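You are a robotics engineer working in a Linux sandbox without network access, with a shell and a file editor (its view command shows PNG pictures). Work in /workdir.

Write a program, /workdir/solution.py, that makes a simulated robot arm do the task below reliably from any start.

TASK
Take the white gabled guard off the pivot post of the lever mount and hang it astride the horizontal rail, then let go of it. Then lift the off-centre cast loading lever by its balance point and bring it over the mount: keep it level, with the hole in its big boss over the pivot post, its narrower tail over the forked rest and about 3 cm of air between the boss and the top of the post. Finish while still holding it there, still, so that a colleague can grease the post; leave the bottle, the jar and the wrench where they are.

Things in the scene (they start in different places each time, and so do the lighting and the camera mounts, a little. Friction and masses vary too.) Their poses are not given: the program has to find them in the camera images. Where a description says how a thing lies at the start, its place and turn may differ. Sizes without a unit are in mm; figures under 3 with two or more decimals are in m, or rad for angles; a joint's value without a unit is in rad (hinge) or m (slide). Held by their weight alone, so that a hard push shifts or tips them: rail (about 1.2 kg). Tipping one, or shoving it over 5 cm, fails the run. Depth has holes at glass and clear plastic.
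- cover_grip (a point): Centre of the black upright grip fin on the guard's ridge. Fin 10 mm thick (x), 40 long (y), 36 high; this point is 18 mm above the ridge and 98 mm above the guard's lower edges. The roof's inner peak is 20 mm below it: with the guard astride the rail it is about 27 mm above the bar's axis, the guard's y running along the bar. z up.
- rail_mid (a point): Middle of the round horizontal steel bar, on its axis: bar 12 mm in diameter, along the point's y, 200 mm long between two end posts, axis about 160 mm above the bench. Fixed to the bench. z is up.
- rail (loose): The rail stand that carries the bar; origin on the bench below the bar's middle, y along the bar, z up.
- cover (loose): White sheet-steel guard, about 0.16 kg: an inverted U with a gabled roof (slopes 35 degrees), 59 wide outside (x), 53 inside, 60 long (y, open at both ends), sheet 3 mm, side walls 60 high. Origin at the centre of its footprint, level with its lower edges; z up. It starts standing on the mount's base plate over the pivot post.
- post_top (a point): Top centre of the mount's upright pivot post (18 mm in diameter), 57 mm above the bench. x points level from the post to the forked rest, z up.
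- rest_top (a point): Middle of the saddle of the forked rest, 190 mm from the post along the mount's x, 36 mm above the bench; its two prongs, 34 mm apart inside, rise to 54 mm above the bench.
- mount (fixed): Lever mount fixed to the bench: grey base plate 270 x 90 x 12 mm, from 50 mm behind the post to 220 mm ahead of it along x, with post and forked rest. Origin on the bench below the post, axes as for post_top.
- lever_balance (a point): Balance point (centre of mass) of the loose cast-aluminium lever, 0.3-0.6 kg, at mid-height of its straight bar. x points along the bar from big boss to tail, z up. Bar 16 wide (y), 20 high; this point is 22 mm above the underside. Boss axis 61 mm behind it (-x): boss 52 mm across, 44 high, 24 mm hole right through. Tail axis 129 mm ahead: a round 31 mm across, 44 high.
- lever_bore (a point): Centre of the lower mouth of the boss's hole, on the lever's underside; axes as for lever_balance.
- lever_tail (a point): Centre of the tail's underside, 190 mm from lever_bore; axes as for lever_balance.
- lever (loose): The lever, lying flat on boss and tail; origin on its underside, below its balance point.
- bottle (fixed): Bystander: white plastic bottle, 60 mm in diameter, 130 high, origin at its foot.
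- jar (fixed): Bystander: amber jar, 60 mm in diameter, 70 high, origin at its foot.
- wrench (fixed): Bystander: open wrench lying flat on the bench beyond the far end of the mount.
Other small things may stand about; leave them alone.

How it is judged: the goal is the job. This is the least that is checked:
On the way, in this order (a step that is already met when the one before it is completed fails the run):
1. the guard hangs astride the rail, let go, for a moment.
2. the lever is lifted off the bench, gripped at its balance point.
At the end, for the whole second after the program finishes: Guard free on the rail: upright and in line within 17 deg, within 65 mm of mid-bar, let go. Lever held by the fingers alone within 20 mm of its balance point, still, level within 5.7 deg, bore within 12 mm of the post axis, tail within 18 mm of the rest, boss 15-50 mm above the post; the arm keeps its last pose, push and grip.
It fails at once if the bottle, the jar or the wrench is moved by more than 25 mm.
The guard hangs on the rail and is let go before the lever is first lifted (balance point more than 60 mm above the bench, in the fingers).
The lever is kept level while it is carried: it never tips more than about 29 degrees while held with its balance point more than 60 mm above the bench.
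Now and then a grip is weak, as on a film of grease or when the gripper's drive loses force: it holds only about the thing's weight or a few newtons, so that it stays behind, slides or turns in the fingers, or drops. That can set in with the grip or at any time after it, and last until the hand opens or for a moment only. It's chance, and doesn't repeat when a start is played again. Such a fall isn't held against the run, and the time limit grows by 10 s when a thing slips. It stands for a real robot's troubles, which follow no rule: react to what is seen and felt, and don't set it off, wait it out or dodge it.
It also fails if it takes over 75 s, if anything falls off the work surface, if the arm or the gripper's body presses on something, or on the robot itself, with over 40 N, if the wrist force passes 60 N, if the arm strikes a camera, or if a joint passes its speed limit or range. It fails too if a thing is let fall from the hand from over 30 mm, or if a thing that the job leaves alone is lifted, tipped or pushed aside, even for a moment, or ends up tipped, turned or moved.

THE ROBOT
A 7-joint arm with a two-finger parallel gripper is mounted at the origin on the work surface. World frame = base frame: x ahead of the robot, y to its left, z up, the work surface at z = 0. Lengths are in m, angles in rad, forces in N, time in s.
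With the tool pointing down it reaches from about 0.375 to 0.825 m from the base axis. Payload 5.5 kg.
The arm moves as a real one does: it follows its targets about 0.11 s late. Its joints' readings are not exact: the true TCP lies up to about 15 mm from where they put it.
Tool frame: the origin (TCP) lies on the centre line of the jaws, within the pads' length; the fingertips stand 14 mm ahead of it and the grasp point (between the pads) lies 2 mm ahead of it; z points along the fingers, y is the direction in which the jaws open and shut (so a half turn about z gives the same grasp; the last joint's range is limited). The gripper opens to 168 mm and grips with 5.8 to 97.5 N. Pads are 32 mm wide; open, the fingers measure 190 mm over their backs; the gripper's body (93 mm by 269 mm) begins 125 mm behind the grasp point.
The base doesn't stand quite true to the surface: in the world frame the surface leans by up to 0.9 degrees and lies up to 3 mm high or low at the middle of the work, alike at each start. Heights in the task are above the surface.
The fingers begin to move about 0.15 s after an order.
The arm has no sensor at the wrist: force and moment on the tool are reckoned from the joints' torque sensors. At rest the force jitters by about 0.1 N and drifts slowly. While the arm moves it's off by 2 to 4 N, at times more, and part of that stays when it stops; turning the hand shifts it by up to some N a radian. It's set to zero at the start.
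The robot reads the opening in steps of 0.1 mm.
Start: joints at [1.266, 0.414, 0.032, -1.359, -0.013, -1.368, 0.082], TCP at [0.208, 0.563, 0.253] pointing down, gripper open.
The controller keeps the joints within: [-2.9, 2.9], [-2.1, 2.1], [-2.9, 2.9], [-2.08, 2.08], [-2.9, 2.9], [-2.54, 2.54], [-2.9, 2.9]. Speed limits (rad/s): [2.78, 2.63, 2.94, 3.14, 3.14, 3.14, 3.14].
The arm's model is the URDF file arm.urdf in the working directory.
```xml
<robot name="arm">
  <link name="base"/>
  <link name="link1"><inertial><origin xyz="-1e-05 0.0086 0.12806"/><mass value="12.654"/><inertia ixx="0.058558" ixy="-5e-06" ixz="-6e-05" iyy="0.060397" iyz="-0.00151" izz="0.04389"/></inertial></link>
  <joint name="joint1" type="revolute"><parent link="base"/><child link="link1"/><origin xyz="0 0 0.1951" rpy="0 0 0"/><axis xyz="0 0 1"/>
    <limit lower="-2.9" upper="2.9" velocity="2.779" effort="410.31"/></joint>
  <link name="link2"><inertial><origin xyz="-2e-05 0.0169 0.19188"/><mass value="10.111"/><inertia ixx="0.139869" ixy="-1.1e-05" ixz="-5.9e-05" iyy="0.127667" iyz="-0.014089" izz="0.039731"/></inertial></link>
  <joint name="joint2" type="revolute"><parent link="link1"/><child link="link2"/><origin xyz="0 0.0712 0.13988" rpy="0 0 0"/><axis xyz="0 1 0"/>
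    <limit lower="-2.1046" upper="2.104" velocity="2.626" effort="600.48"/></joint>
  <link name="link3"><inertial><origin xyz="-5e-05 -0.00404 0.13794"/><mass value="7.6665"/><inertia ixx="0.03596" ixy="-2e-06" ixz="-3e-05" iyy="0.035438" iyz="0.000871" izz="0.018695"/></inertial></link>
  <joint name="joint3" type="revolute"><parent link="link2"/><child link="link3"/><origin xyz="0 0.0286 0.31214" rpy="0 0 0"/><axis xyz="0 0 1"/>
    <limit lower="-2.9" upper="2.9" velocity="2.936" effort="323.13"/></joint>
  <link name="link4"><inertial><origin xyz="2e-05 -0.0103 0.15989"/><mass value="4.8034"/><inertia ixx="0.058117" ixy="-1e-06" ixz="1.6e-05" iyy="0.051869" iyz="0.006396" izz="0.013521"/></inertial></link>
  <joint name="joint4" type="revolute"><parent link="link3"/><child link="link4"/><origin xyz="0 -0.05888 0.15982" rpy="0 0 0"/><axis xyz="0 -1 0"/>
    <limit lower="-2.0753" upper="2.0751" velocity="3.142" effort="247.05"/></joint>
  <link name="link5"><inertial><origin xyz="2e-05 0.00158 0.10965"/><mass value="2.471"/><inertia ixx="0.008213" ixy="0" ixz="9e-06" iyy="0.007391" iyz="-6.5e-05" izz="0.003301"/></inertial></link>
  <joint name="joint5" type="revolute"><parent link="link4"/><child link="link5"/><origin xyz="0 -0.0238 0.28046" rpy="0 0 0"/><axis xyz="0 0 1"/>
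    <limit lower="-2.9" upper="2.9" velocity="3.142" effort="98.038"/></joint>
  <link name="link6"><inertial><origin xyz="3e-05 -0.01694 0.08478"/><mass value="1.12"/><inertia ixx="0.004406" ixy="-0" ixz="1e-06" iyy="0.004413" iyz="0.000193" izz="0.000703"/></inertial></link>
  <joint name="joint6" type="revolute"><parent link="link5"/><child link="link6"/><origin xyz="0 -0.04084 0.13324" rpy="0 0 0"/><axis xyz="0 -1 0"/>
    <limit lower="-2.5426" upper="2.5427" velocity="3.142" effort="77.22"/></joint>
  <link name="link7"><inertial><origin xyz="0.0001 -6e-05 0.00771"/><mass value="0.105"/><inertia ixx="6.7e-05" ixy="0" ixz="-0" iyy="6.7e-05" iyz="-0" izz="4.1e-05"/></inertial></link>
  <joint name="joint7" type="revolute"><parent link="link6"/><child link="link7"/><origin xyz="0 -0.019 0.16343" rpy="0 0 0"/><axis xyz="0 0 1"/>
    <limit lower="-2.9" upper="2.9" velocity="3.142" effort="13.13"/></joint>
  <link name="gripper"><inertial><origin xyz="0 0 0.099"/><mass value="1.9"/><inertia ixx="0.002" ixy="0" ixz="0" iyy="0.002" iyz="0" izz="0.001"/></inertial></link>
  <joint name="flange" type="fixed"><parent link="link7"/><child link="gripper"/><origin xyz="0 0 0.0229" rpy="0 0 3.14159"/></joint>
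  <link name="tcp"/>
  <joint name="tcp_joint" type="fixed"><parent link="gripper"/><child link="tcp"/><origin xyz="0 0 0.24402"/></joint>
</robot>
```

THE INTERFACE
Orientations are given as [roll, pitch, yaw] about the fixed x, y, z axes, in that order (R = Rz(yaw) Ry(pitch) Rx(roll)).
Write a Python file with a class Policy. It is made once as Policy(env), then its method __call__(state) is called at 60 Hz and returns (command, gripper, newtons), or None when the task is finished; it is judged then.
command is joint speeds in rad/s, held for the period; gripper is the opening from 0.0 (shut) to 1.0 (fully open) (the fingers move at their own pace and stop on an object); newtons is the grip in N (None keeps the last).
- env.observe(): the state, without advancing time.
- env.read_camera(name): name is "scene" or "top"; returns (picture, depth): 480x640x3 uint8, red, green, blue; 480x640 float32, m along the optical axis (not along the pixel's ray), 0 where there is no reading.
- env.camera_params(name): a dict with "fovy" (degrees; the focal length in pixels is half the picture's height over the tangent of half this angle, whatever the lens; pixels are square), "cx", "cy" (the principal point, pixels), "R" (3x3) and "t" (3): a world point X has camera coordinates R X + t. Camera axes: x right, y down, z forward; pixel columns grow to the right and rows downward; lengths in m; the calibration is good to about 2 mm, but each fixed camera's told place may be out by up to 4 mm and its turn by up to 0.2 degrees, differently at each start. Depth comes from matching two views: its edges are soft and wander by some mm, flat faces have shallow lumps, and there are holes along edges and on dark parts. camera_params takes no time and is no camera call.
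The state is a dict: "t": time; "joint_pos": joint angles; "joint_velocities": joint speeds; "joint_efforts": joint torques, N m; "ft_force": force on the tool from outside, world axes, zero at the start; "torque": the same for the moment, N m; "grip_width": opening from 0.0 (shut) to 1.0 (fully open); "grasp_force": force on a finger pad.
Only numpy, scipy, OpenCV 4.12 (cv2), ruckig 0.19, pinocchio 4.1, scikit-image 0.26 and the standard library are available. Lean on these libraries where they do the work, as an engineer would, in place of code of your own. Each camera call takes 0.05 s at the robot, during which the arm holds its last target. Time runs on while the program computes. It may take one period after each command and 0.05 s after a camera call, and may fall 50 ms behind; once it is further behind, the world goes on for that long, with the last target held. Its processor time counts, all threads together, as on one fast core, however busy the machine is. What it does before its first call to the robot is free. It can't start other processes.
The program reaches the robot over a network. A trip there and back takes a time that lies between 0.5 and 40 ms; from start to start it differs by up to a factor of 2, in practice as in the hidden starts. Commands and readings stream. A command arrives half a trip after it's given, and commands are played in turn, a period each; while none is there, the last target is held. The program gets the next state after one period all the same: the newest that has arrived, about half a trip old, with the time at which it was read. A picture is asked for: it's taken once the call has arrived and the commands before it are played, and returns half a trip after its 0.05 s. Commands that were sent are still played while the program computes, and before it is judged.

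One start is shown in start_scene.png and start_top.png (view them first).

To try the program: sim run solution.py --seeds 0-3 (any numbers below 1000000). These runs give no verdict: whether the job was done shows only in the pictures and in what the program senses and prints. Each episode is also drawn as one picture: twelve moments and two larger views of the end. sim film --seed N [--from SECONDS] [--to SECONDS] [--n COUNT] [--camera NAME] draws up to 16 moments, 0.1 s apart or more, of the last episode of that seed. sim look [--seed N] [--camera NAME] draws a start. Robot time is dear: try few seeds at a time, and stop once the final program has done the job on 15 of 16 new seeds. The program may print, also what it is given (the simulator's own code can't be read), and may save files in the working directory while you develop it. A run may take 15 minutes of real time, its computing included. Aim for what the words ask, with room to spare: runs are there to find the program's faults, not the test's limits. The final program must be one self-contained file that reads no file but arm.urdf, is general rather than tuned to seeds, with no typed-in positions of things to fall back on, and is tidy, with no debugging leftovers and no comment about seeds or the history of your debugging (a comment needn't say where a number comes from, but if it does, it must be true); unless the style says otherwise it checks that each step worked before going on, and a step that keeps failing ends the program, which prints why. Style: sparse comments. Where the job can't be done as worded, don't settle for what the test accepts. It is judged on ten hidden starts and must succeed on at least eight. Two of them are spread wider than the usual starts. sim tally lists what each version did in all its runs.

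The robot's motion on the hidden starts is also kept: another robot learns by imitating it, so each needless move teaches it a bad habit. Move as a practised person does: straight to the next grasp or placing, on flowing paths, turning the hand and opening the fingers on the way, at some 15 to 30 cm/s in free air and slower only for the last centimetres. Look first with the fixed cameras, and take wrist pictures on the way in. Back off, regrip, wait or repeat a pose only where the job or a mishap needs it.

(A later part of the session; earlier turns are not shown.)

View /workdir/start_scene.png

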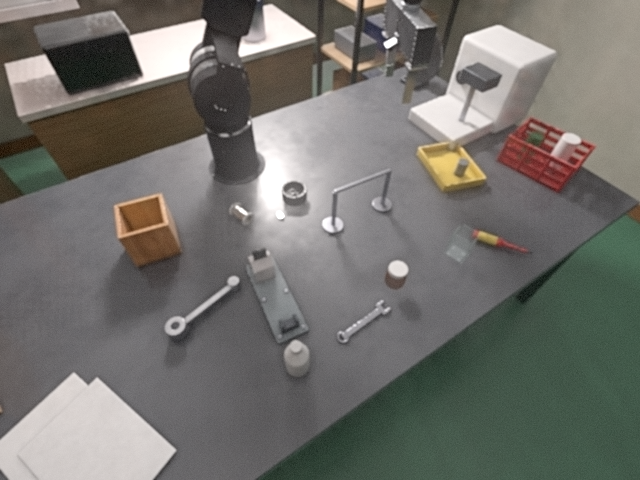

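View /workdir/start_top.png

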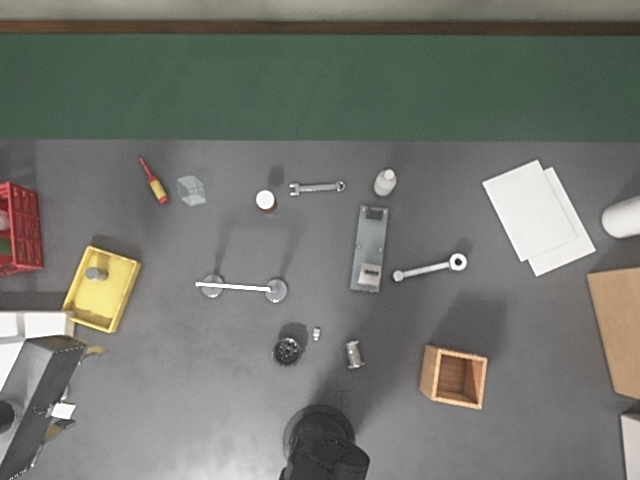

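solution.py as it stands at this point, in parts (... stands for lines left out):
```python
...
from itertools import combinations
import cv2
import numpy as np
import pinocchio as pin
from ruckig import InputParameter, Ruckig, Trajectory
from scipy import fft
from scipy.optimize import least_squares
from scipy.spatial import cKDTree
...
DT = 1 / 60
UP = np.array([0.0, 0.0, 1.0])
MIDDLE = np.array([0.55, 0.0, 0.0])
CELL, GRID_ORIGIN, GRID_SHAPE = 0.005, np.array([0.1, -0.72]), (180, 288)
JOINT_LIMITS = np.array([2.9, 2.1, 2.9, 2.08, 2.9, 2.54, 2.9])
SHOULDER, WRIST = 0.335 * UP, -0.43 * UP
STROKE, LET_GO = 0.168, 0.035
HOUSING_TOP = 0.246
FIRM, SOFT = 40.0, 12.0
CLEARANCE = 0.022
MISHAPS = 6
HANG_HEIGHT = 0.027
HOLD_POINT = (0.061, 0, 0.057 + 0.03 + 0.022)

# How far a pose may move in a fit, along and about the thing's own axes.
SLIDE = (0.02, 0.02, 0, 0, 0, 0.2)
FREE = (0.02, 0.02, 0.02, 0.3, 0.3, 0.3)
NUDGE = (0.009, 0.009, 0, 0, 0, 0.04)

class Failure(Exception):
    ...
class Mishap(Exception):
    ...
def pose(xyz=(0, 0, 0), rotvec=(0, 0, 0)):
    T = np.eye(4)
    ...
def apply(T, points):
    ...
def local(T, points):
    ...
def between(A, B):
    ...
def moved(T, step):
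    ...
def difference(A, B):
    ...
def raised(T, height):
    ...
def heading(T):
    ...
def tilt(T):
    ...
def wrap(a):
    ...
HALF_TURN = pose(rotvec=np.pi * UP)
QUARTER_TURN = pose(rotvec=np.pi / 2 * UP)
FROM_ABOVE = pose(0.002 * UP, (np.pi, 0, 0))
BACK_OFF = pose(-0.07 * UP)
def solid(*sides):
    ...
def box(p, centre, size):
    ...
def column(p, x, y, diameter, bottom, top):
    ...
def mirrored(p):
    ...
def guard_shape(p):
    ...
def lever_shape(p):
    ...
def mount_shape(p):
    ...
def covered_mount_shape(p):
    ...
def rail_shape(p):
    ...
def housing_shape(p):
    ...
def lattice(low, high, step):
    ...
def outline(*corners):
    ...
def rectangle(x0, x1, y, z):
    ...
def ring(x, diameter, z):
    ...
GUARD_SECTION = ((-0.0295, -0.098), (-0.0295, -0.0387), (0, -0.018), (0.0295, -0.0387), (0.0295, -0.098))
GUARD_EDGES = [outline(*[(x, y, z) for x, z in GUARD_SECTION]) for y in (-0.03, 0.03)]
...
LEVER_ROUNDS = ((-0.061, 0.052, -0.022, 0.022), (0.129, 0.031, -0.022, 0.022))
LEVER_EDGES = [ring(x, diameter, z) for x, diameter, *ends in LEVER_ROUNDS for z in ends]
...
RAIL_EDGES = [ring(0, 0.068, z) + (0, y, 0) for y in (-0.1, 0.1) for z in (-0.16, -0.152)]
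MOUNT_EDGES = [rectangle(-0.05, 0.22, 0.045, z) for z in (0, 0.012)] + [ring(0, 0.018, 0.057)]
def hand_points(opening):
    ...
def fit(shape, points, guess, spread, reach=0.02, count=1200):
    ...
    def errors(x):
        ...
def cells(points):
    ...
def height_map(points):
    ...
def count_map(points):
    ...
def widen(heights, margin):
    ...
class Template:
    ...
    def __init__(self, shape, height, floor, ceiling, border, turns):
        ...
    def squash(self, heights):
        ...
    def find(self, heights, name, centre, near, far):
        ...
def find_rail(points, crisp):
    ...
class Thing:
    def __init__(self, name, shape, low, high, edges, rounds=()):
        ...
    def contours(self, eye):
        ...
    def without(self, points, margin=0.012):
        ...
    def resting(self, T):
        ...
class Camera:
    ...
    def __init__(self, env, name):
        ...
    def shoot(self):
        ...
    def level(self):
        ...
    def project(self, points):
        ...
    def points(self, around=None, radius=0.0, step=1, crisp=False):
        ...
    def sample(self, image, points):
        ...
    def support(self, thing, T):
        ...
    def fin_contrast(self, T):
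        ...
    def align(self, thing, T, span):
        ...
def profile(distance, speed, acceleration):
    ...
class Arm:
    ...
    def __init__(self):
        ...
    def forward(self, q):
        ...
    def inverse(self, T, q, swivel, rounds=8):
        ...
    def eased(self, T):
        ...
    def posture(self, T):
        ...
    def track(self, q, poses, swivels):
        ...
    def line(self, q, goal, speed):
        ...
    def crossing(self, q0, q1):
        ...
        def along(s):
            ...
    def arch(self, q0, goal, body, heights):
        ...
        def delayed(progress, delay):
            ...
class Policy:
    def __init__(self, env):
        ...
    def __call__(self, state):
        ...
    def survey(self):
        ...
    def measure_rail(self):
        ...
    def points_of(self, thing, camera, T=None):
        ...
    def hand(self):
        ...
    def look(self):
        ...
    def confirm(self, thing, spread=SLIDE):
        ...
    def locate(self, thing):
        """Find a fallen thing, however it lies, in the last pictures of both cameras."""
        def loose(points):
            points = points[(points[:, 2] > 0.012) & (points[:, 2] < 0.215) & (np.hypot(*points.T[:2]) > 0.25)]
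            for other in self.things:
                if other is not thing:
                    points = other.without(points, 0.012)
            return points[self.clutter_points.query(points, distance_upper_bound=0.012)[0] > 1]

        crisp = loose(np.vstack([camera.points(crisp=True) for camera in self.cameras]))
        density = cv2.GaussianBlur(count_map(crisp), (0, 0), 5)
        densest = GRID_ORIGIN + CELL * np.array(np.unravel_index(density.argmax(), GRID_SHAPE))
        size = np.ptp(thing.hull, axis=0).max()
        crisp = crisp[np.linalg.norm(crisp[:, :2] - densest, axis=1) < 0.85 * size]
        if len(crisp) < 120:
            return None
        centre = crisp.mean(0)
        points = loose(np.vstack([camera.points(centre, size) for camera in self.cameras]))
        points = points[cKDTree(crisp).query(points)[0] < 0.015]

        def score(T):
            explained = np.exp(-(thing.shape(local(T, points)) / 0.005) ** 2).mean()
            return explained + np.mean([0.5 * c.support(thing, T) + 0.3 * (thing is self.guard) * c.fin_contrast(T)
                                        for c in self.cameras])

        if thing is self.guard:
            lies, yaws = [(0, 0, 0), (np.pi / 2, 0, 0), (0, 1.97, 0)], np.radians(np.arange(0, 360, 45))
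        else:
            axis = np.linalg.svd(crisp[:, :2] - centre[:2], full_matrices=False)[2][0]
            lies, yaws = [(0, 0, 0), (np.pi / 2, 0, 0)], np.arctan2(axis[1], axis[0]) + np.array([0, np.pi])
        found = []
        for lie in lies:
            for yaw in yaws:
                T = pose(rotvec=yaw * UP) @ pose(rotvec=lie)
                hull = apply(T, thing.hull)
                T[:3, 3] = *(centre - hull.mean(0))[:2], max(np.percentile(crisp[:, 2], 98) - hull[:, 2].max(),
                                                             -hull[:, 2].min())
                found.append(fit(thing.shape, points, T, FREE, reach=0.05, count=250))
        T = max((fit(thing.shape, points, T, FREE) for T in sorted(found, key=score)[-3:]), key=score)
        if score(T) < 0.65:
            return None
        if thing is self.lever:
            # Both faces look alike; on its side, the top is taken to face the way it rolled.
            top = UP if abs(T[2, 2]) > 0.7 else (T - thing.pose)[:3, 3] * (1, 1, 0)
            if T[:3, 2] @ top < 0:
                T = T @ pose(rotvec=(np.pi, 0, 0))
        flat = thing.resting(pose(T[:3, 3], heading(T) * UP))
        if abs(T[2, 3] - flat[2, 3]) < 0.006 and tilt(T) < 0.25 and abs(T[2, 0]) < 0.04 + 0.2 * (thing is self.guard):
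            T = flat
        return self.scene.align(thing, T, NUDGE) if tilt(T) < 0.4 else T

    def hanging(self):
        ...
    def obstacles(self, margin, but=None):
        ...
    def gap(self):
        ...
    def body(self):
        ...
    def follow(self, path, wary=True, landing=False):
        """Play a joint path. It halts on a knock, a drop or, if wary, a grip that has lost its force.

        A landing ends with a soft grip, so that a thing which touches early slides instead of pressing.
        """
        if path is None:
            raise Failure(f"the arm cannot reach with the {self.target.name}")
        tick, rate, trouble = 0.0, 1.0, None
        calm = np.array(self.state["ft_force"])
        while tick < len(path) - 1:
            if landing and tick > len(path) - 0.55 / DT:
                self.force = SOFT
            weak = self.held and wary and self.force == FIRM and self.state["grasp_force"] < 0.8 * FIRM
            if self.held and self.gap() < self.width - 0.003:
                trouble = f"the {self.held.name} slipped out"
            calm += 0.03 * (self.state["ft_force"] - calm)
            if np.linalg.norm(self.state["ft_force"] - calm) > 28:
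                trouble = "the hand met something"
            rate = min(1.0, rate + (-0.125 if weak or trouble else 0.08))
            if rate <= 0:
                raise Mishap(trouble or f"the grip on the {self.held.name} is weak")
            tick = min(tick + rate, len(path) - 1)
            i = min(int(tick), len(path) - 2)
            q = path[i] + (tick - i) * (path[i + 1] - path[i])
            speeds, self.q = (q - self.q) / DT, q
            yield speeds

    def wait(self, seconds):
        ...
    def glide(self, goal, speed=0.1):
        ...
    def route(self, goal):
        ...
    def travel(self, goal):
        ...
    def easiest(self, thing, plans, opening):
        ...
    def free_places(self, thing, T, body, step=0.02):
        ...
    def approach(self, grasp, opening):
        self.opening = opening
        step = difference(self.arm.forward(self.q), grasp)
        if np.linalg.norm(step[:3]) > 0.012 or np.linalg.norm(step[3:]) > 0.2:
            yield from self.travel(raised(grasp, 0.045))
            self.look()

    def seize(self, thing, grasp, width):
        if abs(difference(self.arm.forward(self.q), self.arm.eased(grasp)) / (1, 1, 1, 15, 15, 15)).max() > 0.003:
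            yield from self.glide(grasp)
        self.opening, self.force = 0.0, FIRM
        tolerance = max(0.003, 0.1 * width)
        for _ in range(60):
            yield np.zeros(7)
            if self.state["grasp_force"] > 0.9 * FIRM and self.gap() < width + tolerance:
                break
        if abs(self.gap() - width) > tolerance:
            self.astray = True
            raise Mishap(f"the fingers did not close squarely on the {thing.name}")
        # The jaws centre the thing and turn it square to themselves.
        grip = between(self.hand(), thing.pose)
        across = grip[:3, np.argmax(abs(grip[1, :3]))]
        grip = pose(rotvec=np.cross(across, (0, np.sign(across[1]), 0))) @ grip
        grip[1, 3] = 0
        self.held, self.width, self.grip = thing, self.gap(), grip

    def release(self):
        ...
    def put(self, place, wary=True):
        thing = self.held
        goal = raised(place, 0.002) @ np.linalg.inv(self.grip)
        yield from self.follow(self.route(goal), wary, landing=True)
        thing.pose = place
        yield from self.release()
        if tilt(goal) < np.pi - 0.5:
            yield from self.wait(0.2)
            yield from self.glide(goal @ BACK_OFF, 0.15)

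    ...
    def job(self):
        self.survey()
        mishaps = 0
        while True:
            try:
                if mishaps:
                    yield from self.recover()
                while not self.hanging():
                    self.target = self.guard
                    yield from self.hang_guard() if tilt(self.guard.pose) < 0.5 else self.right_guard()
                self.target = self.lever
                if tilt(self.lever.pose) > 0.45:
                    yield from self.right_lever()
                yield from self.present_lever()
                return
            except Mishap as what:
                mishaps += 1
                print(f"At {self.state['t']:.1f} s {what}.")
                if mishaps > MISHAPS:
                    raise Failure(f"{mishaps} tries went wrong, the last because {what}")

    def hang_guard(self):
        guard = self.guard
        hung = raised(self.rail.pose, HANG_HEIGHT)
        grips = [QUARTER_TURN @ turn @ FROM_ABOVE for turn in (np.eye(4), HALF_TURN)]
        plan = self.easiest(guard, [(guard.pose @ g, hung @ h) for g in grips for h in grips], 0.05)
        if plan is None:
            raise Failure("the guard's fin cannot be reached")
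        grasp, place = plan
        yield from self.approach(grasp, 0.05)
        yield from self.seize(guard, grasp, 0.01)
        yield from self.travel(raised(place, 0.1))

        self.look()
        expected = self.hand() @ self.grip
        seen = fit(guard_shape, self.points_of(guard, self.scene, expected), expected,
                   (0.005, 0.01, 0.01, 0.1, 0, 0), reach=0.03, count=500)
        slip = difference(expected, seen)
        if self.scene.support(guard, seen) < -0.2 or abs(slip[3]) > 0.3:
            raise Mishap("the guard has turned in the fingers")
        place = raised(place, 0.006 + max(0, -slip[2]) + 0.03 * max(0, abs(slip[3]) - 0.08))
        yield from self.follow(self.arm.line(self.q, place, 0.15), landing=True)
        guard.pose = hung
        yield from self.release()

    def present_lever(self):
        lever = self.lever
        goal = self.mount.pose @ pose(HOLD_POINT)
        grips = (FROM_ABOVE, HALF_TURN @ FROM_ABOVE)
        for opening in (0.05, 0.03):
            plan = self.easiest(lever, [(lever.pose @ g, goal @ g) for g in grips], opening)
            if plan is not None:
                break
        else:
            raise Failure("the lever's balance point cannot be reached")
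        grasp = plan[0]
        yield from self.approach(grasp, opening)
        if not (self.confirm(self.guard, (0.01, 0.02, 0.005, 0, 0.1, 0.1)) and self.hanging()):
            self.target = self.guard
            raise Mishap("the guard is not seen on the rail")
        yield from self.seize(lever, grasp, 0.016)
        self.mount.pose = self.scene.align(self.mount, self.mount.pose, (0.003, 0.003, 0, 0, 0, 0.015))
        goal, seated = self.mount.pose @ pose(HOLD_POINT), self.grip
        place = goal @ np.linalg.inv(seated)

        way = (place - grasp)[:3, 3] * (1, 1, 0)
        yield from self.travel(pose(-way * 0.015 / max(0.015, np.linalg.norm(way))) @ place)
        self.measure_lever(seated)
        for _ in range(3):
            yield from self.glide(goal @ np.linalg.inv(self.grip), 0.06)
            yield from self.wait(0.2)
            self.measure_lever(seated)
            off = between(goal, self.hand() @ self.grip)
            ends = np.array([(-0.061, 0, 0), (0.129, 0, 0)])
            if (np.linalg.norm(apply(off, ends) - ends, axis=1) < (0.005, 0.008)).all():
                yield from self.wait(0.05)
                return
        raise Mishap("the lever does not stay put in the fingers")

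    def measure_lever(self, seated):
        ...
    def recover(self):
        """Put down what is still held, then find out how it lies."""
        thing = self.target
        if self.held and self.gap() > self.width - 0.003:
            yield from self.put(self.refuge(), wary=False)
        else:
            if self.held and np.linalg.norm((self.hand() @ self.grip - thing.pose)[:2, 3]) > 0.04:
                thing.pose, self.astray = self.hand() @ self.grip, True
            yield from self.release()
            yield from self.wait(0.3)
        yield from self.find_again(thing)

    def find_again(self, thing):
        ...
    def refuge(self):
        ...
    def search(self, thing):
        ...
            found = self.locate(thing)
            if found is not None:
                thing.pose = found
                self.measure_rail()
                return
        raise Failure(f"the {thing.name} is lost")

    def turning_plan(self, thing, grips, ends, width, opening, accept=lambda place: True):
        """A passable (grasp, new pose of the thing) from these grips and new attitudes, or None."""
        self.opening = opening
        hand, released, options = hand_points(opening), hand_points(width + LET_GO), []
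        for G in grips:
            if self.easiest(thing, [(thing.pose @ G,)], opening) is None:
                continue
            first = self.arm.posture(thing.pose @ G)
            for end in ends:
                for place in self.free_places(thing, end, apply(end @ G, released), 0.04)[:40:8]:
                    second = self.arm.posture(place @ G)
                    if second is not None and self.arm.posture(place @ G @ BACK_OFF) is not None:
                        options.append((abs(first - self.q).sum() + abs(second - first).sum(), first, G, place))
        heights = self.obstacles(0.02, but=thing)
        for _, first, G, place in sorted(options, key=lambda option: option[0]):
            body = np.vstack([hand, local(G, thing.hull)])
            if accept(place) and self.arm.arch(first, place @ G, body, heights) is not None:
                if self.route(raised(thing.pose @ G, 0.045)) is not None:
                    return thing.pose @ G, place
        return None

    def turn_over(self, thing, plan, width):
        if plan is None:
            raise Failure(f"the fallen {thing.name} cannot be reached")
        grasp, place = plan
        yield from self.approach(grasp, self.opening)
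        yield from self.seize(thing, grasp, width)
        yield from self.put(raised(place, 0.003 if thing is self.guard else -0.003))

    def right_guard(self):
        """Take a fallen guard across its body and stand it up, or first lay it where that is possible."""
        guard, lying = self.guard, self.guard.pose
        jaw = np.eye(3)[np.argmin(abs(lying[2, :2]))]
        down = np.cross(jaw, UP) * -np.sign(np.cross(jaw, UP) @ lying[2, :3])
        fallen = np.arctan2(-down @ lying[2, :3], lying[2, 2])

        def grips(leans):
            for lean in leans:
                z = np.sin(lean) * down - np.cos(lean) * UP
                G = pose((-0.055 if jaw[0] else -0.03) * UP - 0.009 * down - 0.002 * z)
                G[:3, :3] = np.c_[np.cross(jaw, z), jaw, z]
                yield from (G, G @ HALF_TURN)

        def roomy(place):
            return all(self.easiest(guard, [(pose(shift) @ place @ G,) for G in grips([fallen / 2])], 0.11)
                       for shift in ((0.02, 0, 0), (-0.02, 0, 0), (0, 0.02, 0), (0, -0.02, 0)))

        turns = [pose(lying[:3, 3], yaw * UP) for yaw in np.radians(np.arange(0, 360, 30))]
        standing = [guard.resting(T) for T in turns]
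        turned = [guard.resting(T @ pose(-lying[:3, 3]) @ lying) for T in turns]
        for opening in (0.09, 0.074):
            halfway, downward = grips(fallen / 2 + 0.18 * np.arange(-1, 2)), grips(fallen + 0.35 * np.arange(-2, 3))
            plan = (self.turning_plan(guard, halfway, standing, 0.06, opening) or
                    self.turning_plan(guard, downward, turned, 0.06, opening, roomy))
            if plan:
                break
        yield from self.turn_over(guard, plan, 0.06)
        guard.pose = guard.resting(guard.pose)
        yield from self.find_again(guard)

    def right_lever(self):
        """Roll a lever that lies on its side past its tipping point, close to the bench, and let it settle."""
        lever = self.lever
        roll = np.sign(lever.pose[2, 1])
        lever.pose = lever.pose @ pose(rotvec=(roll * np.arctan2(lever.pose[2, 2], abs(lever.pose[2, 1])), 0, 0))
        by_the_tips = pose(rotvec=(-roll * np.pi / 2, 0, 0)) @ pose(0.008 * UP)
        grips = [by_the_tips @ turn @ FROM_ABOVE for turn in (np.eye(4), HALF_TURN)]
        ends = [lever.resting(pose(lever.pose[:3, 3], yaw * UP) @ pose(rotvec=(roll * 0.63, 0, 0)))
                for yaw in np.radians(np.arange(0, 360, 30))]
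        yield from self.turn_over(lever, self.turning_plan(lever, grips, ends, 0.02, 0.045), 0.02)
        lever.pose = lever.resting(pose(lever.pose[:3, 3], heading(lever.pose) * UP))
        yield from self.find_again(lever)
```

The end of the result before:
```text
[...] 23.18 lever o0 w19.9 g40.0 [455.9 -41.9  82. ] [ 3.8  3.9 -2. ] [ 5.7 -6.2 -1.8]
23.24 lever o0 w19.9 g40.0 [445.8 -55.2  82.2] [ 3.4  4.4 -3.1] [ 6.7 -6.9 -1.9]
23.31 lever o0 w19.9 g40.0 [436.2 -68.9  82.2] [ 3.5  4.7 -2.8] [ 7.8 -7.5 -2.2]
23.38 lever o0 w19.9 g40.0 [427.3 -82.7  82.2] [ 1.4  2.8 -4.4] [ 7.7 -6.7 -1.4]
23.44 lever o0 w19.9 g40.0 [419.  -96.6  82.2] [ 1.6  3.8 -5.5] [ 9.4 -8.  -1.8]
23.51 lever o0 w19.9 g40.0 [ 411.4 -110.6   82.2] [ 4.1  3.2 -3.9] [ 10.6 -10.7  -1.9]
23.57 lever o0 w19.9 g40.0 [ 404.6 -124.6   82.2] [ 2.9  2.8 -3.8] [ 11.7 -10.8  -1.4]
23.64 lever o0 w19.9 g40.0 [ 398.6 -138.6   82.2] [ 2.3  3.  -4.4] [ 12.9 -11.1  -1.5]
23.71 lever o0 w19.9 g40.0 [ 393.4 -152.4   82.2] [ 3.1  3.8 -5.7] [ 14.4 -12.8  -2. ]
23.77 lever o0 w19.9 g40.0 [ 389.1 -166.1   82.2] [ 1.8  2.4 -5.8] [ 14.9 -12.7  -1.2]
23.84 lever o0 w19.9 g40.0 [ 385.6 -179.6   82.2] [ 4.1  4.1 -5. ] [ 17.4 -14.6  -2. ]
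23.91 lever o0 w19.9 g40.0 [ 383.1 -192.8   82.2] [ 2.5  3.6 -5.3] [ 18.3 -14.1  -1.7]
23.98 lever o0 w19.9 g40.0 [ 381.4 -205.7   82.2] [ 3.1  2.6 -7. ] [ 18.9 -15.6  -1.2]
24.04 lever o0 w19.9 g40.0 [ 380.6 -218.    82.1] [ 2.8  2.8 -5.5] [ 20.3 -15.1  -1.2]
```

```bash
cd /workdir; cp v2.py solution.py; python3 - <<'E'
s=open('solution.py').read()
def rep(a,b):
    global s
    assert s.count(a)==1,a
    s=s.replace(a,b)
s=s[:s.index('    def turning_plan(')]+'''    def turning_plan(self, grips, ends, accept=lambda place: True):
        """A passable (grasp, new pose) for the fallen guard from these grips and new attitudes, or None."""
        guard, options = self.guard, []
        hand = hand_points(GUARD_WIDTH + LET_GO)
        for G in grips:
            if self.easiest(guard, [(guard.pose @ G,)], self.opening) is None:
                continue
            first = self.arm.posture(guard.pose @ G)
            for end in ends:
                for place in self.free_places(guard, end, apply(end @ G, hand), 0.04)[:40:8]:
                    second = self.arm.posture(place @ G)
                    if second is not None and self.arm.posture(place @ G @ BACK_OFF) is not None:
                        options.append((abs(first - self.q).sum() + abs(second - first).sum(), first, G, place))
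        heights = self.obstacles(0.02, but=guard)
        for _, first, G, place in sorted(options, key=lambda option: option[0]):
            body = np.vstack([hand, local(G, guard.hull)])
            if accept(place) and self.arm.arch(first, place @ G, body, heights) is not None:
                if self.route(raised(guard.pose @ G, HOVER)) is not None:
                    return guard.pose @ G, place
        return None

'''+s[s.index('    def right_guard('):s.index('\n    def right_lever(')]
rep('''        for opening in (0.09, 0.074):
''','''        for self.opening in (0.09, 0.074):
''')
rep('''            plan = (self.turning_plan(guard, halfway, standing, 0.06, opening) or
                    self.turning_plan(guard, downward, turned, 0.06, opening, roomy))
            if plan:
                break
        yield from self.turn_over(guard, plan, 0.06)
''','''            plan = self.turning_plan(halfway, standing) or self.turning_plan(downward, turned, roomy)
            if plan:
                break
        else:
            raise Failure("the fallen guard cannot be reached")
        grasp, place = plan
        yield from self.approach(grasp, self.opening)
        yield from self.seize(guard, grasp, GUARD_WIDTH)
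        yield from self.put(raised(place, 0.003))
''')
rep("        for self.opening in (0.09, 0.074):\n","        for opening in (0.09, 0.074):\n            self.opening = opening\n")
rep("yield from self.approach(grasp, self.opening)","yield from self.approach(grasp, opening)")
rep("raised(grasp, 0.045)","raised(grasp, HOVER)")
rep("CLEARANCE = 0.022\n","CLEARANCE, HOVER = 0.022, 0.045\n")
rep("HANG_HEIGHT = 0.027\n","FIN_WIDTH, GUARD_WIDTH, BAR_WIDTH = 0.01, 0.06, 0.016\nHANG_HEIGHT = 0.027\n")
rep("grasp, 0.01)","grasp, FIN_WIDTH)");rep("grasp, 0.016)","grasp, BAR_WIDTH)")
rep('''                while not self.hanging():
                    self.target = self.guard
                    yield from self.hang_guard() if tilt(self.guard.pose) < 0.5 else self.right_guard()
                self.target = self.lever
                if tilt(self.lever.pose) > 0.45:
                    yield from self.right_lever()
''','''                if not self.hanging():
                    self.target = self.guard
                    yield from self.hang_guard()
                self.target = self.lever
''')
rep('''        guard = self.guard
        hung =''','''        guard = self.guard
        for _ in range(3):
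            if tilt(guard.pose) > 0.5:
                yield from self.right_guard()
        if tilt(guard.pose) > 0.5:
            raise Failure("the fallen guard will not stand up")
        hung =''')
rep('''        lever = self.lever
        goal =''','''        lever = self.lever
        if tilt(lever.pose) > 0.45:
            raise Failure("the lever lies on its side and cannot be lifted level")
        goal =''')
rep('''        if thing is self.lever:
            # Both faces look alike; on its side, the top is taken to face the way it rolled.
            top = UP if abs(T[2, 2]) > 0.7 else (T - thing.pose)[:3, 3] * (1, 1, 0)
            if T[:3, 2] @ top < 0:
                T = T @ pose(rotvec=(np.pi, 0, 0))
''','''        if thing is self.lever and T[2, 2] < 0:
            T = T @ pose(rotvec=(np.pi, 0, 0))
''')
rep("                thing.pose, self.astray = self.hand() @ self.grip, True\n","                self.astray = True\n")
rep('''            yield from self.wait(0.2)
            yield from self.glide(goal @ BACK_OFF, 0.15)''','''            yield from self.glide(goal @ BACK_OFF, 0.15)''')
rep('''        tick, rate, trouble = 0.0, 1.0, None
''','''        tick, rate, weak, trouble = 0.0, 1.0, False, None
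''')
rep("        while tick < len(path) - 1:\n","        while tick < len(path) - 1 or weak or trouble:\n")
rep('''            if (np.linalg.norm(apply(off, ends) - ends, axis=1) < (0.005, 0.008)).all():
                yield from self.wait(0.05)
''','''            bore, tail = np.linalg.norm(apply(off, ends) - ends, axis=1)
            if bore < 0.005 and tail < 0.008:
                yield from self.wait(0.05)
                print(f"Done: the bore is seen {1000 * bore:.0f} mm and the tail {1000 * tail:.0f} mm from their places.")
''')
open('solution.py','w').write(s)
E
awk 'length>120{print FILENAME": "FNR}' solution.py; sed -n '/^class Policy/,$p' solution.py
```

```text
solution.py: 395
solution.py: 935
solution.py: 988
class Policy:
    def __init__(self, env):
        self.arm = Arm()
        self.guard = Thing("guard", guard_shape, (-0.03, -0.03, -0.098), (0.03, 0.03, 0.018), GUARD_EDGES)
        self.lever = Thing("lever", lever_shape, (-0.087, -0.026, -0.022), (0.145, 0.026, 0.022),
                           LEVER_EDGES, LEVER_ROUNDS)
        self.mount = Thing("mount", mount_shape, (-0.05, -0.045, 0), (0.22, 0.045, 0.057), MOUNT_EDGES)
        self.rail = Thing("rail", rail_shape, (-0.035, -0.135, -0.16), (0.035, 0.135, 0.01), RAIL_EDGES)
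        self.things = (self.guard, self.lever, self.mount, self.rail)
        turns = np.radians(np.arange(0, 360, 7.5))
        self.templates = {
            self.mount: Template(covered_mount_shape, 0, 0.003, 0.025, 0.01, turns),
            self.lever: Template(lever_shape, 0.022, 0.01, 0.06, 0.01, turns),
            self.guard: Template(guard_shape, 0.11, 0.06, 0.13, 0.01, turns[:24]),
        }
        self.env = env
        self.cameras = self.scene, self.top = Camera(env, "scene"), Camera(env, "top")
        self.state = env.observe()
        self.q = np.array(self.state["joint_pos"])
        self.home = self.arm.forward(self.q)
        self.opening, self.force = STROKE, FIRM
        self.target, self.astray = self.guard, False
        self.held = self.grip = self.width = self.clutter = self.clutter_points = None
        self.script = self.job()

    def __call__(self, state):
        self.state = state
        try:
            speeds = next(self.script)
        except StopIteration:
            return None
        except Failure as why:
            print(f"Stopped: {why}.")
            return None
        return speeds, self.opening / STROKE, self.force

    # Seeing

    def survey(self):
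        for camera in self.cameras:
            camera.shoot()
        for camera in self.cameras:
            camera.level()
        self.arm.base = pose(MIDDLE, -(self.scene.lean + self.top.lean) / 2) @ pose(-MIDDLE)
        oblique, above = (camera.points() for camera in self.cameras)
        crisp = np.vstack([camera.points(crisp=True) for camera in self.cameras])
        heights = height_map(np.vstack([above, crisp]))
        for thing in (self.mount, self.lever):
            thing.pose = self.templates[thing].find(heights, thing.name, (0, 0), 0.3, 0.9)
        self.rail.pose = find_rail(np.vstack([oblique, above]), crisp)
        guess = self.templates[self.guard].find(heights, "guard", self.mount.pose[:2, 3], 0, 0.04)

        # The guard is nearly square, so its black fin decides between two headings.
        guesses = [fit(guard_shape, above[above[:, 2] > 0.03], T, SLIDE) for T in (guess, guess @ QUARTER_TURN)]
        self.guard.pose = max(guesses, key=self.top.fin_contrast)
        shifts = []
        for thing in (self.guard, self.mount, self.lever):
            views = []
            for camera in (self.top, self.scene):
                T = fit(thing.shape, self.points_of(thing, camera), thing.pose, SLIDE, count=700)
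                thing.pose = camera.align(thing, T, NUDGE if thing is not self.guard else (0.006, 0.006, 0, 0, 0, 0.15))
                views.append(thing.pose[:3, 3])
            shifts.append(views[1] - views[0])
        self.top.origin += np.mean(shifts, axis=0)
        self.measure_rail()

        clutter = crisp[(crisp[:, 2] > 0.012) & (crisp[:, 2] < 0.35)]
        clutter = clutter[box(local(self.hand(), clutter), (0, 0, -0.1), (0.2, 0.34, 0.3)) > 0]
        for thing in self.things:
            clutter = thing.without(clutter, 0.018)
        self.clutter_points = cKDTree(clutter)
        crowded = self.clutter_points.query(clutter, [9], distance_upper_bound=0.012)[0][:, 0] < 1
        self.clutter = height_map(clutter[crowded])

    def measure_rail(self):
        points = np.vstack([self.points_of(self.rail, camera) for camera in self.cameras])
        T = fit(rail_shape, points[points[:, 2] > 0.03], self.rail.pose, SLIDE)
        self.rail.pose = self.scene.align(self.rail, T, NUDGE)

    def points_of(self, thing, camera, T=None):
        """Points around a thing, less those on the hand and on its neighbours."""
        T = thing.pose if T is None else T
        points = camera.points(apply(T, thing.hull.mean(0)), 0.17)
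        points = points[thing.shape(local(T, points)) < 0.04]
        finger = mirrored(local(self.hand(), points)) - (0, self.gap() / 2, 0)
        points = points[box(finger, (0, 0.012, -0.055), (0.046, 0.03, 0.15)) > 0]
        for other in self.things:
            if other is not thing and other is not self.held:
                points = other.without(points, 0.008)
        return points

    def hand(self):
        return self.arm.forward(self.state["joint_pos"])

    def look(self):
        """Take a picture and, if it shows the housing well, correct the arm's place by it."""
        self.scene.shoot()
        self.state = self.env.observe()
        expected = self.hand() @ pose(-HOUSING_TOP * UP)
        points = self.scene.points(expected[:3, 3], 0.15, step=2)
        points = points[abs(local(expected, points)[:, 2]) < 0.085]
        seen = fit(housing_shape, points, expected, (0.01, 0.01, 0.01, 0, 0, 0), reach=0.025, count=800)
        if (abs(housing_shape(local(seen, points))) < 0.005).sum() > 300:
            self.arm.base = seen @ np.linalg.inv(expected) @ self.arm.base

    def confirm(self, thing, spread=SLIDE):
        """Whether the last picture shows the thing about where it should be; if so, refine its pose."""
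        T = fit(thing.shape, self.points_of(thing, self.scene), thing.pose, spread, count=500)
        T = self.scene.align(thing, T, NUDGE)
        if self.scene.support(thing, T) < 0.03 or np.linalg.norm(difference(thing.pose, T)[:3]) > 0.025:
            return False
        thing.pose = T
        return True

    def locate(self, thing):
        """Find a fallen thing, however it lies, in the last pictures of both cameras."""
        def loose(points):
            points = points[(points[:, 2] > 0.012) & (points[:, 2] < 0.215) & (np.hypot(*points.T[:2]) > 0.25)]
            for other in self.things:
                if other is not thing:
                    points = other.without(points, 0.012)
            return points[self.clutter_points.query(points, distance_upper_bound=0.012)[0] > 1]

        crisp = loose(np.vstack([camera.points(crisp=True) for camera in self.cameras]))
        density = cv2.GaussianBlur(count_map(crisp), (0, 0), 5)
        densest = GRID_ORIGIN + CELL * np.array(np.unravel_index(density.argmax(), GRID_SHAPE))
        size = np.ptp(thing.hull, axis=0).max()
        crisp = crisp[np.linalg.norm(crisp[:, :2] - densest, axis=1) < 0.85 * size]
        if len(crisp) < 120:
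            return None
        centre = crisp.mean(0)
        points = loose(np.vstack([camera.points(centre, size) for camera in self.cameras]))
        points = points[cKDTree(crisp).query(points)[0] < 0.015]

        def score(T):
            explained = np.exp(-(thing.shape(local(T, points)) / 0.005) ** 2).mean()
            return explained + np.mean([0.5 * c.support(thing, T) + 0.3 * (thing is self.guard) * c.fin_contrast(T)
                                        for c in self.cameras])

        if thing is self.guard:
            lies, yaws = [(0, 0, 0), (np.pi / 2, 0, 0), (0, 1.97, 0)], np.radians(np.arange(0, 360, 45))
        else:
            axis = np.linalg.svd(crisp[:, :2] - centre[:2], full_matrices=False)[2][0]
            lies, yaws = [(0, 0, 0), (np.pi / 2, 0, 0)], np.arctan2(axis[1], axis[0]) + np.array([0, np.pi])
        found = []
        for lie in lies:
            for yaw in yaws:
                T = pose(rotvec=yaw * UP) @ pose(rotvec=lie)
                hull = apply(T, thing.hull)
                T[:3, 3] = *(centre - hull.mean(0))[:2], max(np.percentile(crisp[:, 2], 98) - hull[:, 2].max(),
                                                             -hull[:, 2].min())
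                found.append(fit(thing.shape, points, T, FREE, reach=0.05, count=250))
        T = max((fit(thing.shape, points, T, FREE) for T in sorted(found, key=score)[-3:]), key=score)
        if score(T) < 0.65:
            return None
        if thing is self.lever and T[2, 2] < 0:
            T = T @ pose(rotvec=(np.pi, 0, 0))
        flat = thing.resting(pose(T[:3, 3], heading(T) * UP))
        if abs(T[2, 3] - flat[2, 3]) < 0.006 and tilt(T) < 0.25 and abs(T[2, 0]) < 0.04 + 0.2 * (thing is self.guard):
            T = flat
        return self.scene.align(thing, T, NUDGE) if tilt(T) < 0.4 else T

    def hanging(self):
        off = between(self.rail.pose, self.guard.pose)
        near = (abs(off[:3, 3] - HANG_HEIGHT * UP) < (0.015, 0.055, 0.012)).all()
        return near and tilt(off) < 0.27 and abs(off[0, 0]) > np.cos(0.27)

    def obstacles(self, margin, but=None):
        known = [apply(t.pose, t.skin) for t in self.things if t is not self.held and t is not but]
        return widen(np.maximum(self.clutter, height_map(np.vstack(known))), margin)

    # Moving

    def gap(self):
        return self.state["grip_width"] * STROKE

    def body(self):
        points = hand_points(self.width if self.held else self.opening)
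        return np.vstack([points, apply(self.grip, self.held.hull)]) if self.held else points

    def follow(self, path, wary=True, landing=False):
        """Play a joint path. It halts on a knock, a drop or, if wary, a grip that has lost its force.

        A landing ends with a soft grip, so that a thing which touches early slides instead of pressing.
        """
        if path is None:
            raise Failure(f"the arm cannot reach with the {self.target.name}")
        tick, rate, weak, trouble = 0.0, 1.0, False, None
        calm = np.array(self.state["ft_force"])
        while tick < len(path) - 1 or weak or trouble:
            if landing and tick > len(path) - 0.55 / DT:
                self.force = SOFT
            weak = self.held and wary and self.force == FIRM and self.state["grasp_force"] < 0.8 * FIRM
            if self.held and self.gap() < self.width - 0.003:
                trouble = f"the {self.held.name} slipped out"
            calm += 0.03 * (self.state["ft_force"] - calm)
            if np.linalg.norm(self.state["ft_force"] - calm) > 28:
                trouble = "the hand met something"
            rate = min(1.0, rate + (-0.125 if weak or trouble else 0.08))
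            if rate <= 0:
                raise Mishap(trouble or f"the grip on the {self.held.name} is weak")
            tick = min(tick + rate, len(path) - 1)
            i = min(int(tick), len(path) - 2)
            q = path[i] + (tick - i) * (path[i + 1] - path[i])
            speeds, self.q = (q - self.q) / DT, q
            yield speeds

    def wait(self, seconds):
        yield from self.follow(np.tile(self.q, (round(seconds / DT) + 1, 1)))

    def glide(self, goal, speed=0.1):
        yield from self.follow(self.arm.line(self.q, goal, speed))

    def route(self, goal):
        return self.arm.arch(self.q, goal, self.body(), self.obstacles(0.02))

    def travel(self, goal):
        yield from self.follow(self.route(goal))

    def easiest(self, thing, plans, opening):
        """Of (grasp, next pose) pairs, the clear and reachable one that turns the joints least."""
        heights, hand = self.obstacles(0.005, but=thing), hand_points(opening)
        hand = np.vstack([hand, hand[hand[:, 2] < -0.12] * (1.3, 1.07, 0.95)])
        options = []
        for plan in plans:
            points = apply(plan[0], hand)
            postures = [self.arm.posture(T) for T in plan]
            if (points[:, 2] > heights[cells(points)]).all() and all(q is not None for q in postures):
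                effort = abs(np.diff([self.q, *postures], axis=0)) @ (1, 1, 3, 1, 1, 1, 1)
                options.append((effort.sum(), plan))
        return min(options, key=lambda option: option[0])[1] if options else None

    def free_places(self, thing, T, body, step=0.02):
        """Copies of a pose, nearest first, at which the thing and the hand's body have room on the bench."""
        heights = self.obstacles(0.025, but=thing)
        places = lattice((0.3, -0.5, 0), (0.7, 0.5, 0), step)
        places = places[abs(np.linalg.norm(places, axis=1) - 0.55) < 0.12]
        shifts = (places - T[:3, 3]) * (1, 1, 0)
        shifts = shifts[np.argsort(np.linalg.norm(shifts, axis=1))]
        hull = apply(T, thing.hull)
        # The wrench, too flat to show in the depth, lies beyond the far end of the mount.
        shifts = shifts[hull[:, 0].max() + shifts[:, 0] < apply(self.mount.pose, (0.2, 0, 0))[0]]
        points = np.vstack([hull, body])[::2]
        clear = (heights[cells(points + shifts[:, None])] < points[:, 2] + 0.003).all(1)
        return [pose(shift) @ T for shift in shifts[clear]]

    # Grasping

    def approach(self, grasp, opening):
        self.opening = opening
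        step = difference(self.arm.forward(self.q), grasp)
        if np.linalg.norm(step[:3]) > 0.012 or np.linalg.norm(step[3:]) > 0.2:
            yield from self.travel(raised(grasp, HOVER))
            self.look()

    def seize(self, thing, grasp, width):
        if abs(difference(self.arm.forward(self.q), self.arm.eased(grasp)) / (1, 1, 1, 15, 15, 15)).max() > 0.003:
            yield from self.glide(grasp)
        self.opening, self.force = 0.0, FIRM
        tolerance = max(0.003, 0.1 * width)
        for _ in range(60):
            yield np.zeros(7)
            if self.state["grasp_force"] > 0.9 * FIRM and self.gap() < width + tolerance:
                break
        if abs(self.gap() - width) > tolerance:
            self.astray = True
            raise Mishap(f"the fingers did not close squarely on the {thing.name}")
        # The jaws centre the thing and turn it square to themselves.
        grip = between(self.hand(), thing.pose)
        across = grip[:3, np.argmax(abs(grip[1, :3]))]
        grip = pose(rotvec=np.cross(across, (0, np.sign(across[1]), 0))) @ grip
        grip[1, 3] = 0
        self.held, self.width, self.grip = thing, self.gap(), grip

    def release(self):
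        self.opening = max(self.gap(), 0.015) + LET_GO
        self.held = None
        for _ in range(40):
            yield np.zeros(7)
            if self.gap() > self.opening - 0.022:
                break

    def put(self, place, wary=True):
        thing = self.held
        goal = raised(place, 0.002) @ np.linalg.inv(self.grip)
        yield from self.follow(self.route(goal), wary, landing=True)
        thing.pose = place
        yield from self.release()
        if tilt(goal) < np.pi - 0.5:
            yield from self.glide(goal @ BACK_OFF, 0.15)

    # The job

    def job(self):
        self.survey()
        mishaps = 0
        while True:
            try:
                if mishaps:
                    yield from self.recover()
                if not self.hanging():
                    self.target = self.guard
                    yield from self.hang_guard()
                self.target = self.lever
                yield from self.present_lever()
                return
            except Mishap as what:
                mishaps += 1
                print(f"At {self.state['t']:.1f} s {what}.")
                if mishaps > MISHAPS:
                    raise Failure(f"{mishaps} tries went wrong, the last because {what}")

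    def hang_guard(self):
        guard = self.guard
        for _ in range(3):
            if tilt(guard.pose) > 0.5:
                yield from self.right_guard()
        if tilt(guard.pose) > 0.5:
            raise Failure("the fallen guard will not stand up")
        hung = raised(self.rail.pose, HANG_HEIGHT)
        grips = [QUARTER_TURN @ turn @ FROM_ABOVE for turn in (np.eye(4), HALF_TURN)]
        plan = self.easiest(guard, [(guard.pose @ g, hung @ h) for g in grips for h in grips], 0.05)
        if plan is None:
            raise Failure("the guard's fin cannot be reached")
        grasp, place = plan
        yield from self.approach(grasp, 0.05)
        yield from self.seize(guard, grasp, FIN_WIDTH)
        yield from self.travel(raised(place, 0.1))

        self.look()
        expected = self.hand() @ self.grip
        seen = fit(guard_shape, self.points_of(guard, self.scene, expected), expected,
                   (0.005, 0.01, 0.01, 0.1, 0, 0), reach=0.03, count=500)
        slip = difference(expected, seen)
        if self.scene.support(guard, seen) < -0.2 or abs(slip[3]) > 0.3:
            raise Mishap("the guard has turned in the fingers")
        place = raised(place, 0.006 + max(0, -slip[2]) + 0.03 * max(0, abs(slip[3]) - 0.08))
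        yield from self.follow(self.arm.line(self.q, place, 0.15), landing=True)
        guard.pose = hung
        yield from self.release()

    def present_lever(self):
        lever = self.lever
        if tilt(lever.pose) > 0.45:
            raise Failure("the lever lies on its side and cannot be lifted level")
        goal = self.mount.pose @ pose(HOLD_POINT)
        grips = (FROM_ABOVE, HALF_TURN @ FROM_ABOVE)
        for opening in (0.05, 0.03):
            plan = self.easiest(lever, [(lever.pose @ g, goal @ g) for g in grips], opening)
            if plan is not None:
                break
        else:
            raise Failure("the lever's balance point cannot be reached")
        grasp = plan[0]
        yield from self.approach(grasp, opening)
        if not (self.confirm(self.guard, (0.01, 0.02, 0.005, 0, 0.1, 0.1)) and self.hanging()):
            self.target = self.guard
            raise Mishap("the guard is not seen on the rail")
        yield from self.seize(lever, grasp, BAR_WIDTH)
        self.mount.pose = self.scene.align(self.mount, self.mount.pose, (0.003, 0.003, 0, 0, 0, 0.015))
        goal, seated = self.mount.pose @ pose(HOLD_POINT), self.grip
        place = goal @ np.linalg.inv(seated)

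        way = (place - grasp)[:3, 3] * (1, 1, 0)
        yield from self.travel(pose(-way * 0.015 / max(0.015, np.linalg.norm(way))) @ place)
        self.measure_lever(seated)
        for _ in range(3):
            yield from self.glide(goal @ np.linalg.inv(self.grip), 0.06)
            yield from self.wait(0.2)
            self.measure_lever(seated)
            off = between(goal, self.hand() @ self.grip)
            ends = np.array([(-0.061, 0, 0), (0.129, 0, 0)])
            bore, tail = np.linalg.norm(apply(off, ends) - ends, axis=1)
            if bore < 0.005 and tail < 0.008:
                yield from self.wait(0.05)
                print(f"Done: the bore is seen {1000 * bore:.0f} mm and the tail {1000 * tail:.0f} mm from their places.")
                return
        raise Mishap("the lever does not stay put in the fingers")

    def measure_lever(self, seated):
        """Update where the lever sits in the fingers, starting from how it was seated when gripped."""
        self.look()
        hand = self.hand()
        square = hand @ seated
        points = self.points_of(self.lever, self.scene, square)
        slip = difference(square, fit(lever_shape, points, square, (0.01, 0.005, 0.01, 0, 0.1, 0), 0.025, 400))
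        # Slips no larger than the depth's own errors are discounted.
        slip *= slip ** 2 / (slip ** 2 + np.array([0.01, 0.01, 0.006, 1, 0.09, 1]) ** 2)
        T = self.scene.align(self.lever, moved(square, slip), (0.01, 0.003, 0, 0, 0.06, 0.01))
        slip = difference(square, T)
        if abs(slip[4]) < 0.055:
            T = self.scene.align(self.lever, moved(square, slip * (1, 0, 1, 0, 0, 0)), (0.005, 0.003, 0, 0, 0, 0.01))
        if self.scene.support(self.lever, T) < -0.2 or (abs(slip[[0, 2, 4]]) > (0.014, 0.01, 0.15)).any():
            raise Mishap("the lever has shifted in the fingers")
        self.grip = between(hand, T)

    # Mending mishaps

    def recover(self):
        """Put down what is still held, then find out how it lies."""
        thing = self.target
        if self.held and self.gap() > self.width - 0.003:
            yield from self.put(self.refuge(), wary=False)
        else:
            if self.held and np.linalg.norm((self.hand() @ self.grip - thing.pose)[:2, 3]) > 0.04:
                self.astray = True
            yield from self.release()
            yield from self.wait(0.3)
        yield from self.find_again(thing)

    def find_again(self, thing):
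        if not self.astray:
            self.look()
        if self.astray or not self.confirm(thing):
            self.astray = False
            yield from self.search(thing)

    def refuge(self):
        """The nearest place where the held thing can be let go."""
        thing, hand = self.held, self.arm.forward(self.q)
        now = hand @ self.grip
        places = [thing.pose]
        if tilt(now) < 0.3:
            level = thing.resting(pose(now[:3, 3], heading(now) * UP))
            body = apply(level @ np.linalg.inv(self.grip), hand_points(self.width + LET_GO))
            places += self.free_places(thing, level, body)[:1]
            if thing is self.guard:
                places += [raised(self.rail.pose, HANG_HEIGHT + 0.004) @ turn for turn in (np.eye(4), HALF_TURN)]
        return min(places, key=lambda T: np.linalg.norm((T - now)[:2, 3]) + 0.2 * np.linalg.norm(difference(now, T)[3:]))

    def search(self, thing):
        """Move the arm out of both cameras' way and look for the thing."""
        hand = self.arm.forward(self.q)
        azimuth, limit = (np.arctan2(T[1, 3], T[0, 3]) for T in (hand, self.home))
        for aside in np.unique([min(azimuth + 0.85, limit), limit]):
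            lookout = raised(pose(rotvec=(aside - limit) * UP) @ self.home, 0.03)
            wrist_turn = self.q[6] if tilt(hand) > np.pi - 0.4 else 0
            yield from self.travel(lookout @ pose(rotvec=np.clip(wrist_turn, -2.5, 2.5) * UP))
            for camera in self.cameras:
                camera.shoot()
            found = self.locate(thing)
            if found is not None:
                thing.pose = found
                self.measure_rail()
                return
        raise Failure(f"the {thing.name} is lost")

    def turning_plan(self, grips, ends, accept=lambda place: True):
        """A passable (grasp, new pose) for the fallen guard from these grips and new attitudes, or None."""
        guard, options = self.guard, []
        hand = hand_points(GUARD_WIDTH + LET_GO)
        for G in grips:
            if self.easiest(guard, [(guard.pose @ G,)], self.opening) is None:
                continue
            first = self.arm.posture(guard.pose @ G)
            for end in ends:
                for place in self.free_places(guard, end, apply(end @ G, hand), 0.04)[:40:8]:
                    second = self.arm.posture(place @ G)
                    if second is not None and self.arm.posture(place @ G @ BACK_OFF) is not None:
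                        options.append((abs(first - self.q).sum() + abs(second - first).sum(), first, G, place))
        heights = self.obstacles(0.02, but=guard)
        for _, first, G, place in sorted(options, key=lambda option: option[0]):
            body = np.vstack([hand, local(G, guard.hull)])
            if accept(place) and self.arm.arch(first, place @ G, body, heights) is not None:
                if self.route(raised(guard.pose @ G, HOVER)) is not None:
                    return guard.pose @ G, place
        return None

    def right_guard(self):
        """Take a fallen guard across its body and stand it up, or first lay it where that is possible."""
        guard, lying = self.guard, self.guard.pose
        jaw = np.eye(3)[np.argmin(abs(lying[2, :2]))]
        down = np.cross(jaw, UP) * -np.sign(np.cross(jaw, UP) @ lying[2, :3])
        fallen = np.arctan2(-down @ lying[2, :3], lying[2, 2])

        def grips(leans):
            for lean in leans:
                z = np.sin(lean) * down - np.cos(lean) * UP
                G = pose((-0.055 if jaw[0] else -0.03) * UP - 0.009 * down - 0.002 * z)
                G[:3, :3] = np.c_[np.cross(jaw, z), jaw, z]
                yield from (G, G @ HALF_TURN)

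        def roomy(place):
            return all(self.easiest(guard, [(pose(shift) @ place @ G,) for G in grips([fallen / 2])], 0.11)
                       for shift in ((0.02, 0, 0), (-0.02, 0, 0), (0, 0.02, 0), (0, -0.02, 0)))

        turns = [pose(lying[:3, 3], yaw * UP) for yaw in np.radians(np.arange(0, 360, 30))]
        standing = [guard.resting(T) for T in turns]
        turned = [guard.resting(T @ pose(-lying[:3, 3]) @ lying) for T in turns]
        for opening in (0.09, 0.074):
            self.opening = opening
            halfway, downward = grips(fallen / 2 + 0.18 * np.arange(-1, 2)), grips(fallen + 0.35 * np.arange(-2, 3))
            plan = self.turning_plan(halfway, standing) or self.turning_plan(downward, turned, roomy)
            if plan:
                break
        else:
            raise Failure("the fallen guard cannot be reached")
        grasp, place = plan
        yield from self.approach(grasp, opening)
        yield from self.seize(guard, grasp, GUARD_WIDTH)
        yield from self.put(raised(place, 0.003))
        guard.pose = guard.resting(guard.pose)
        yield from self.find_again(guard)
```

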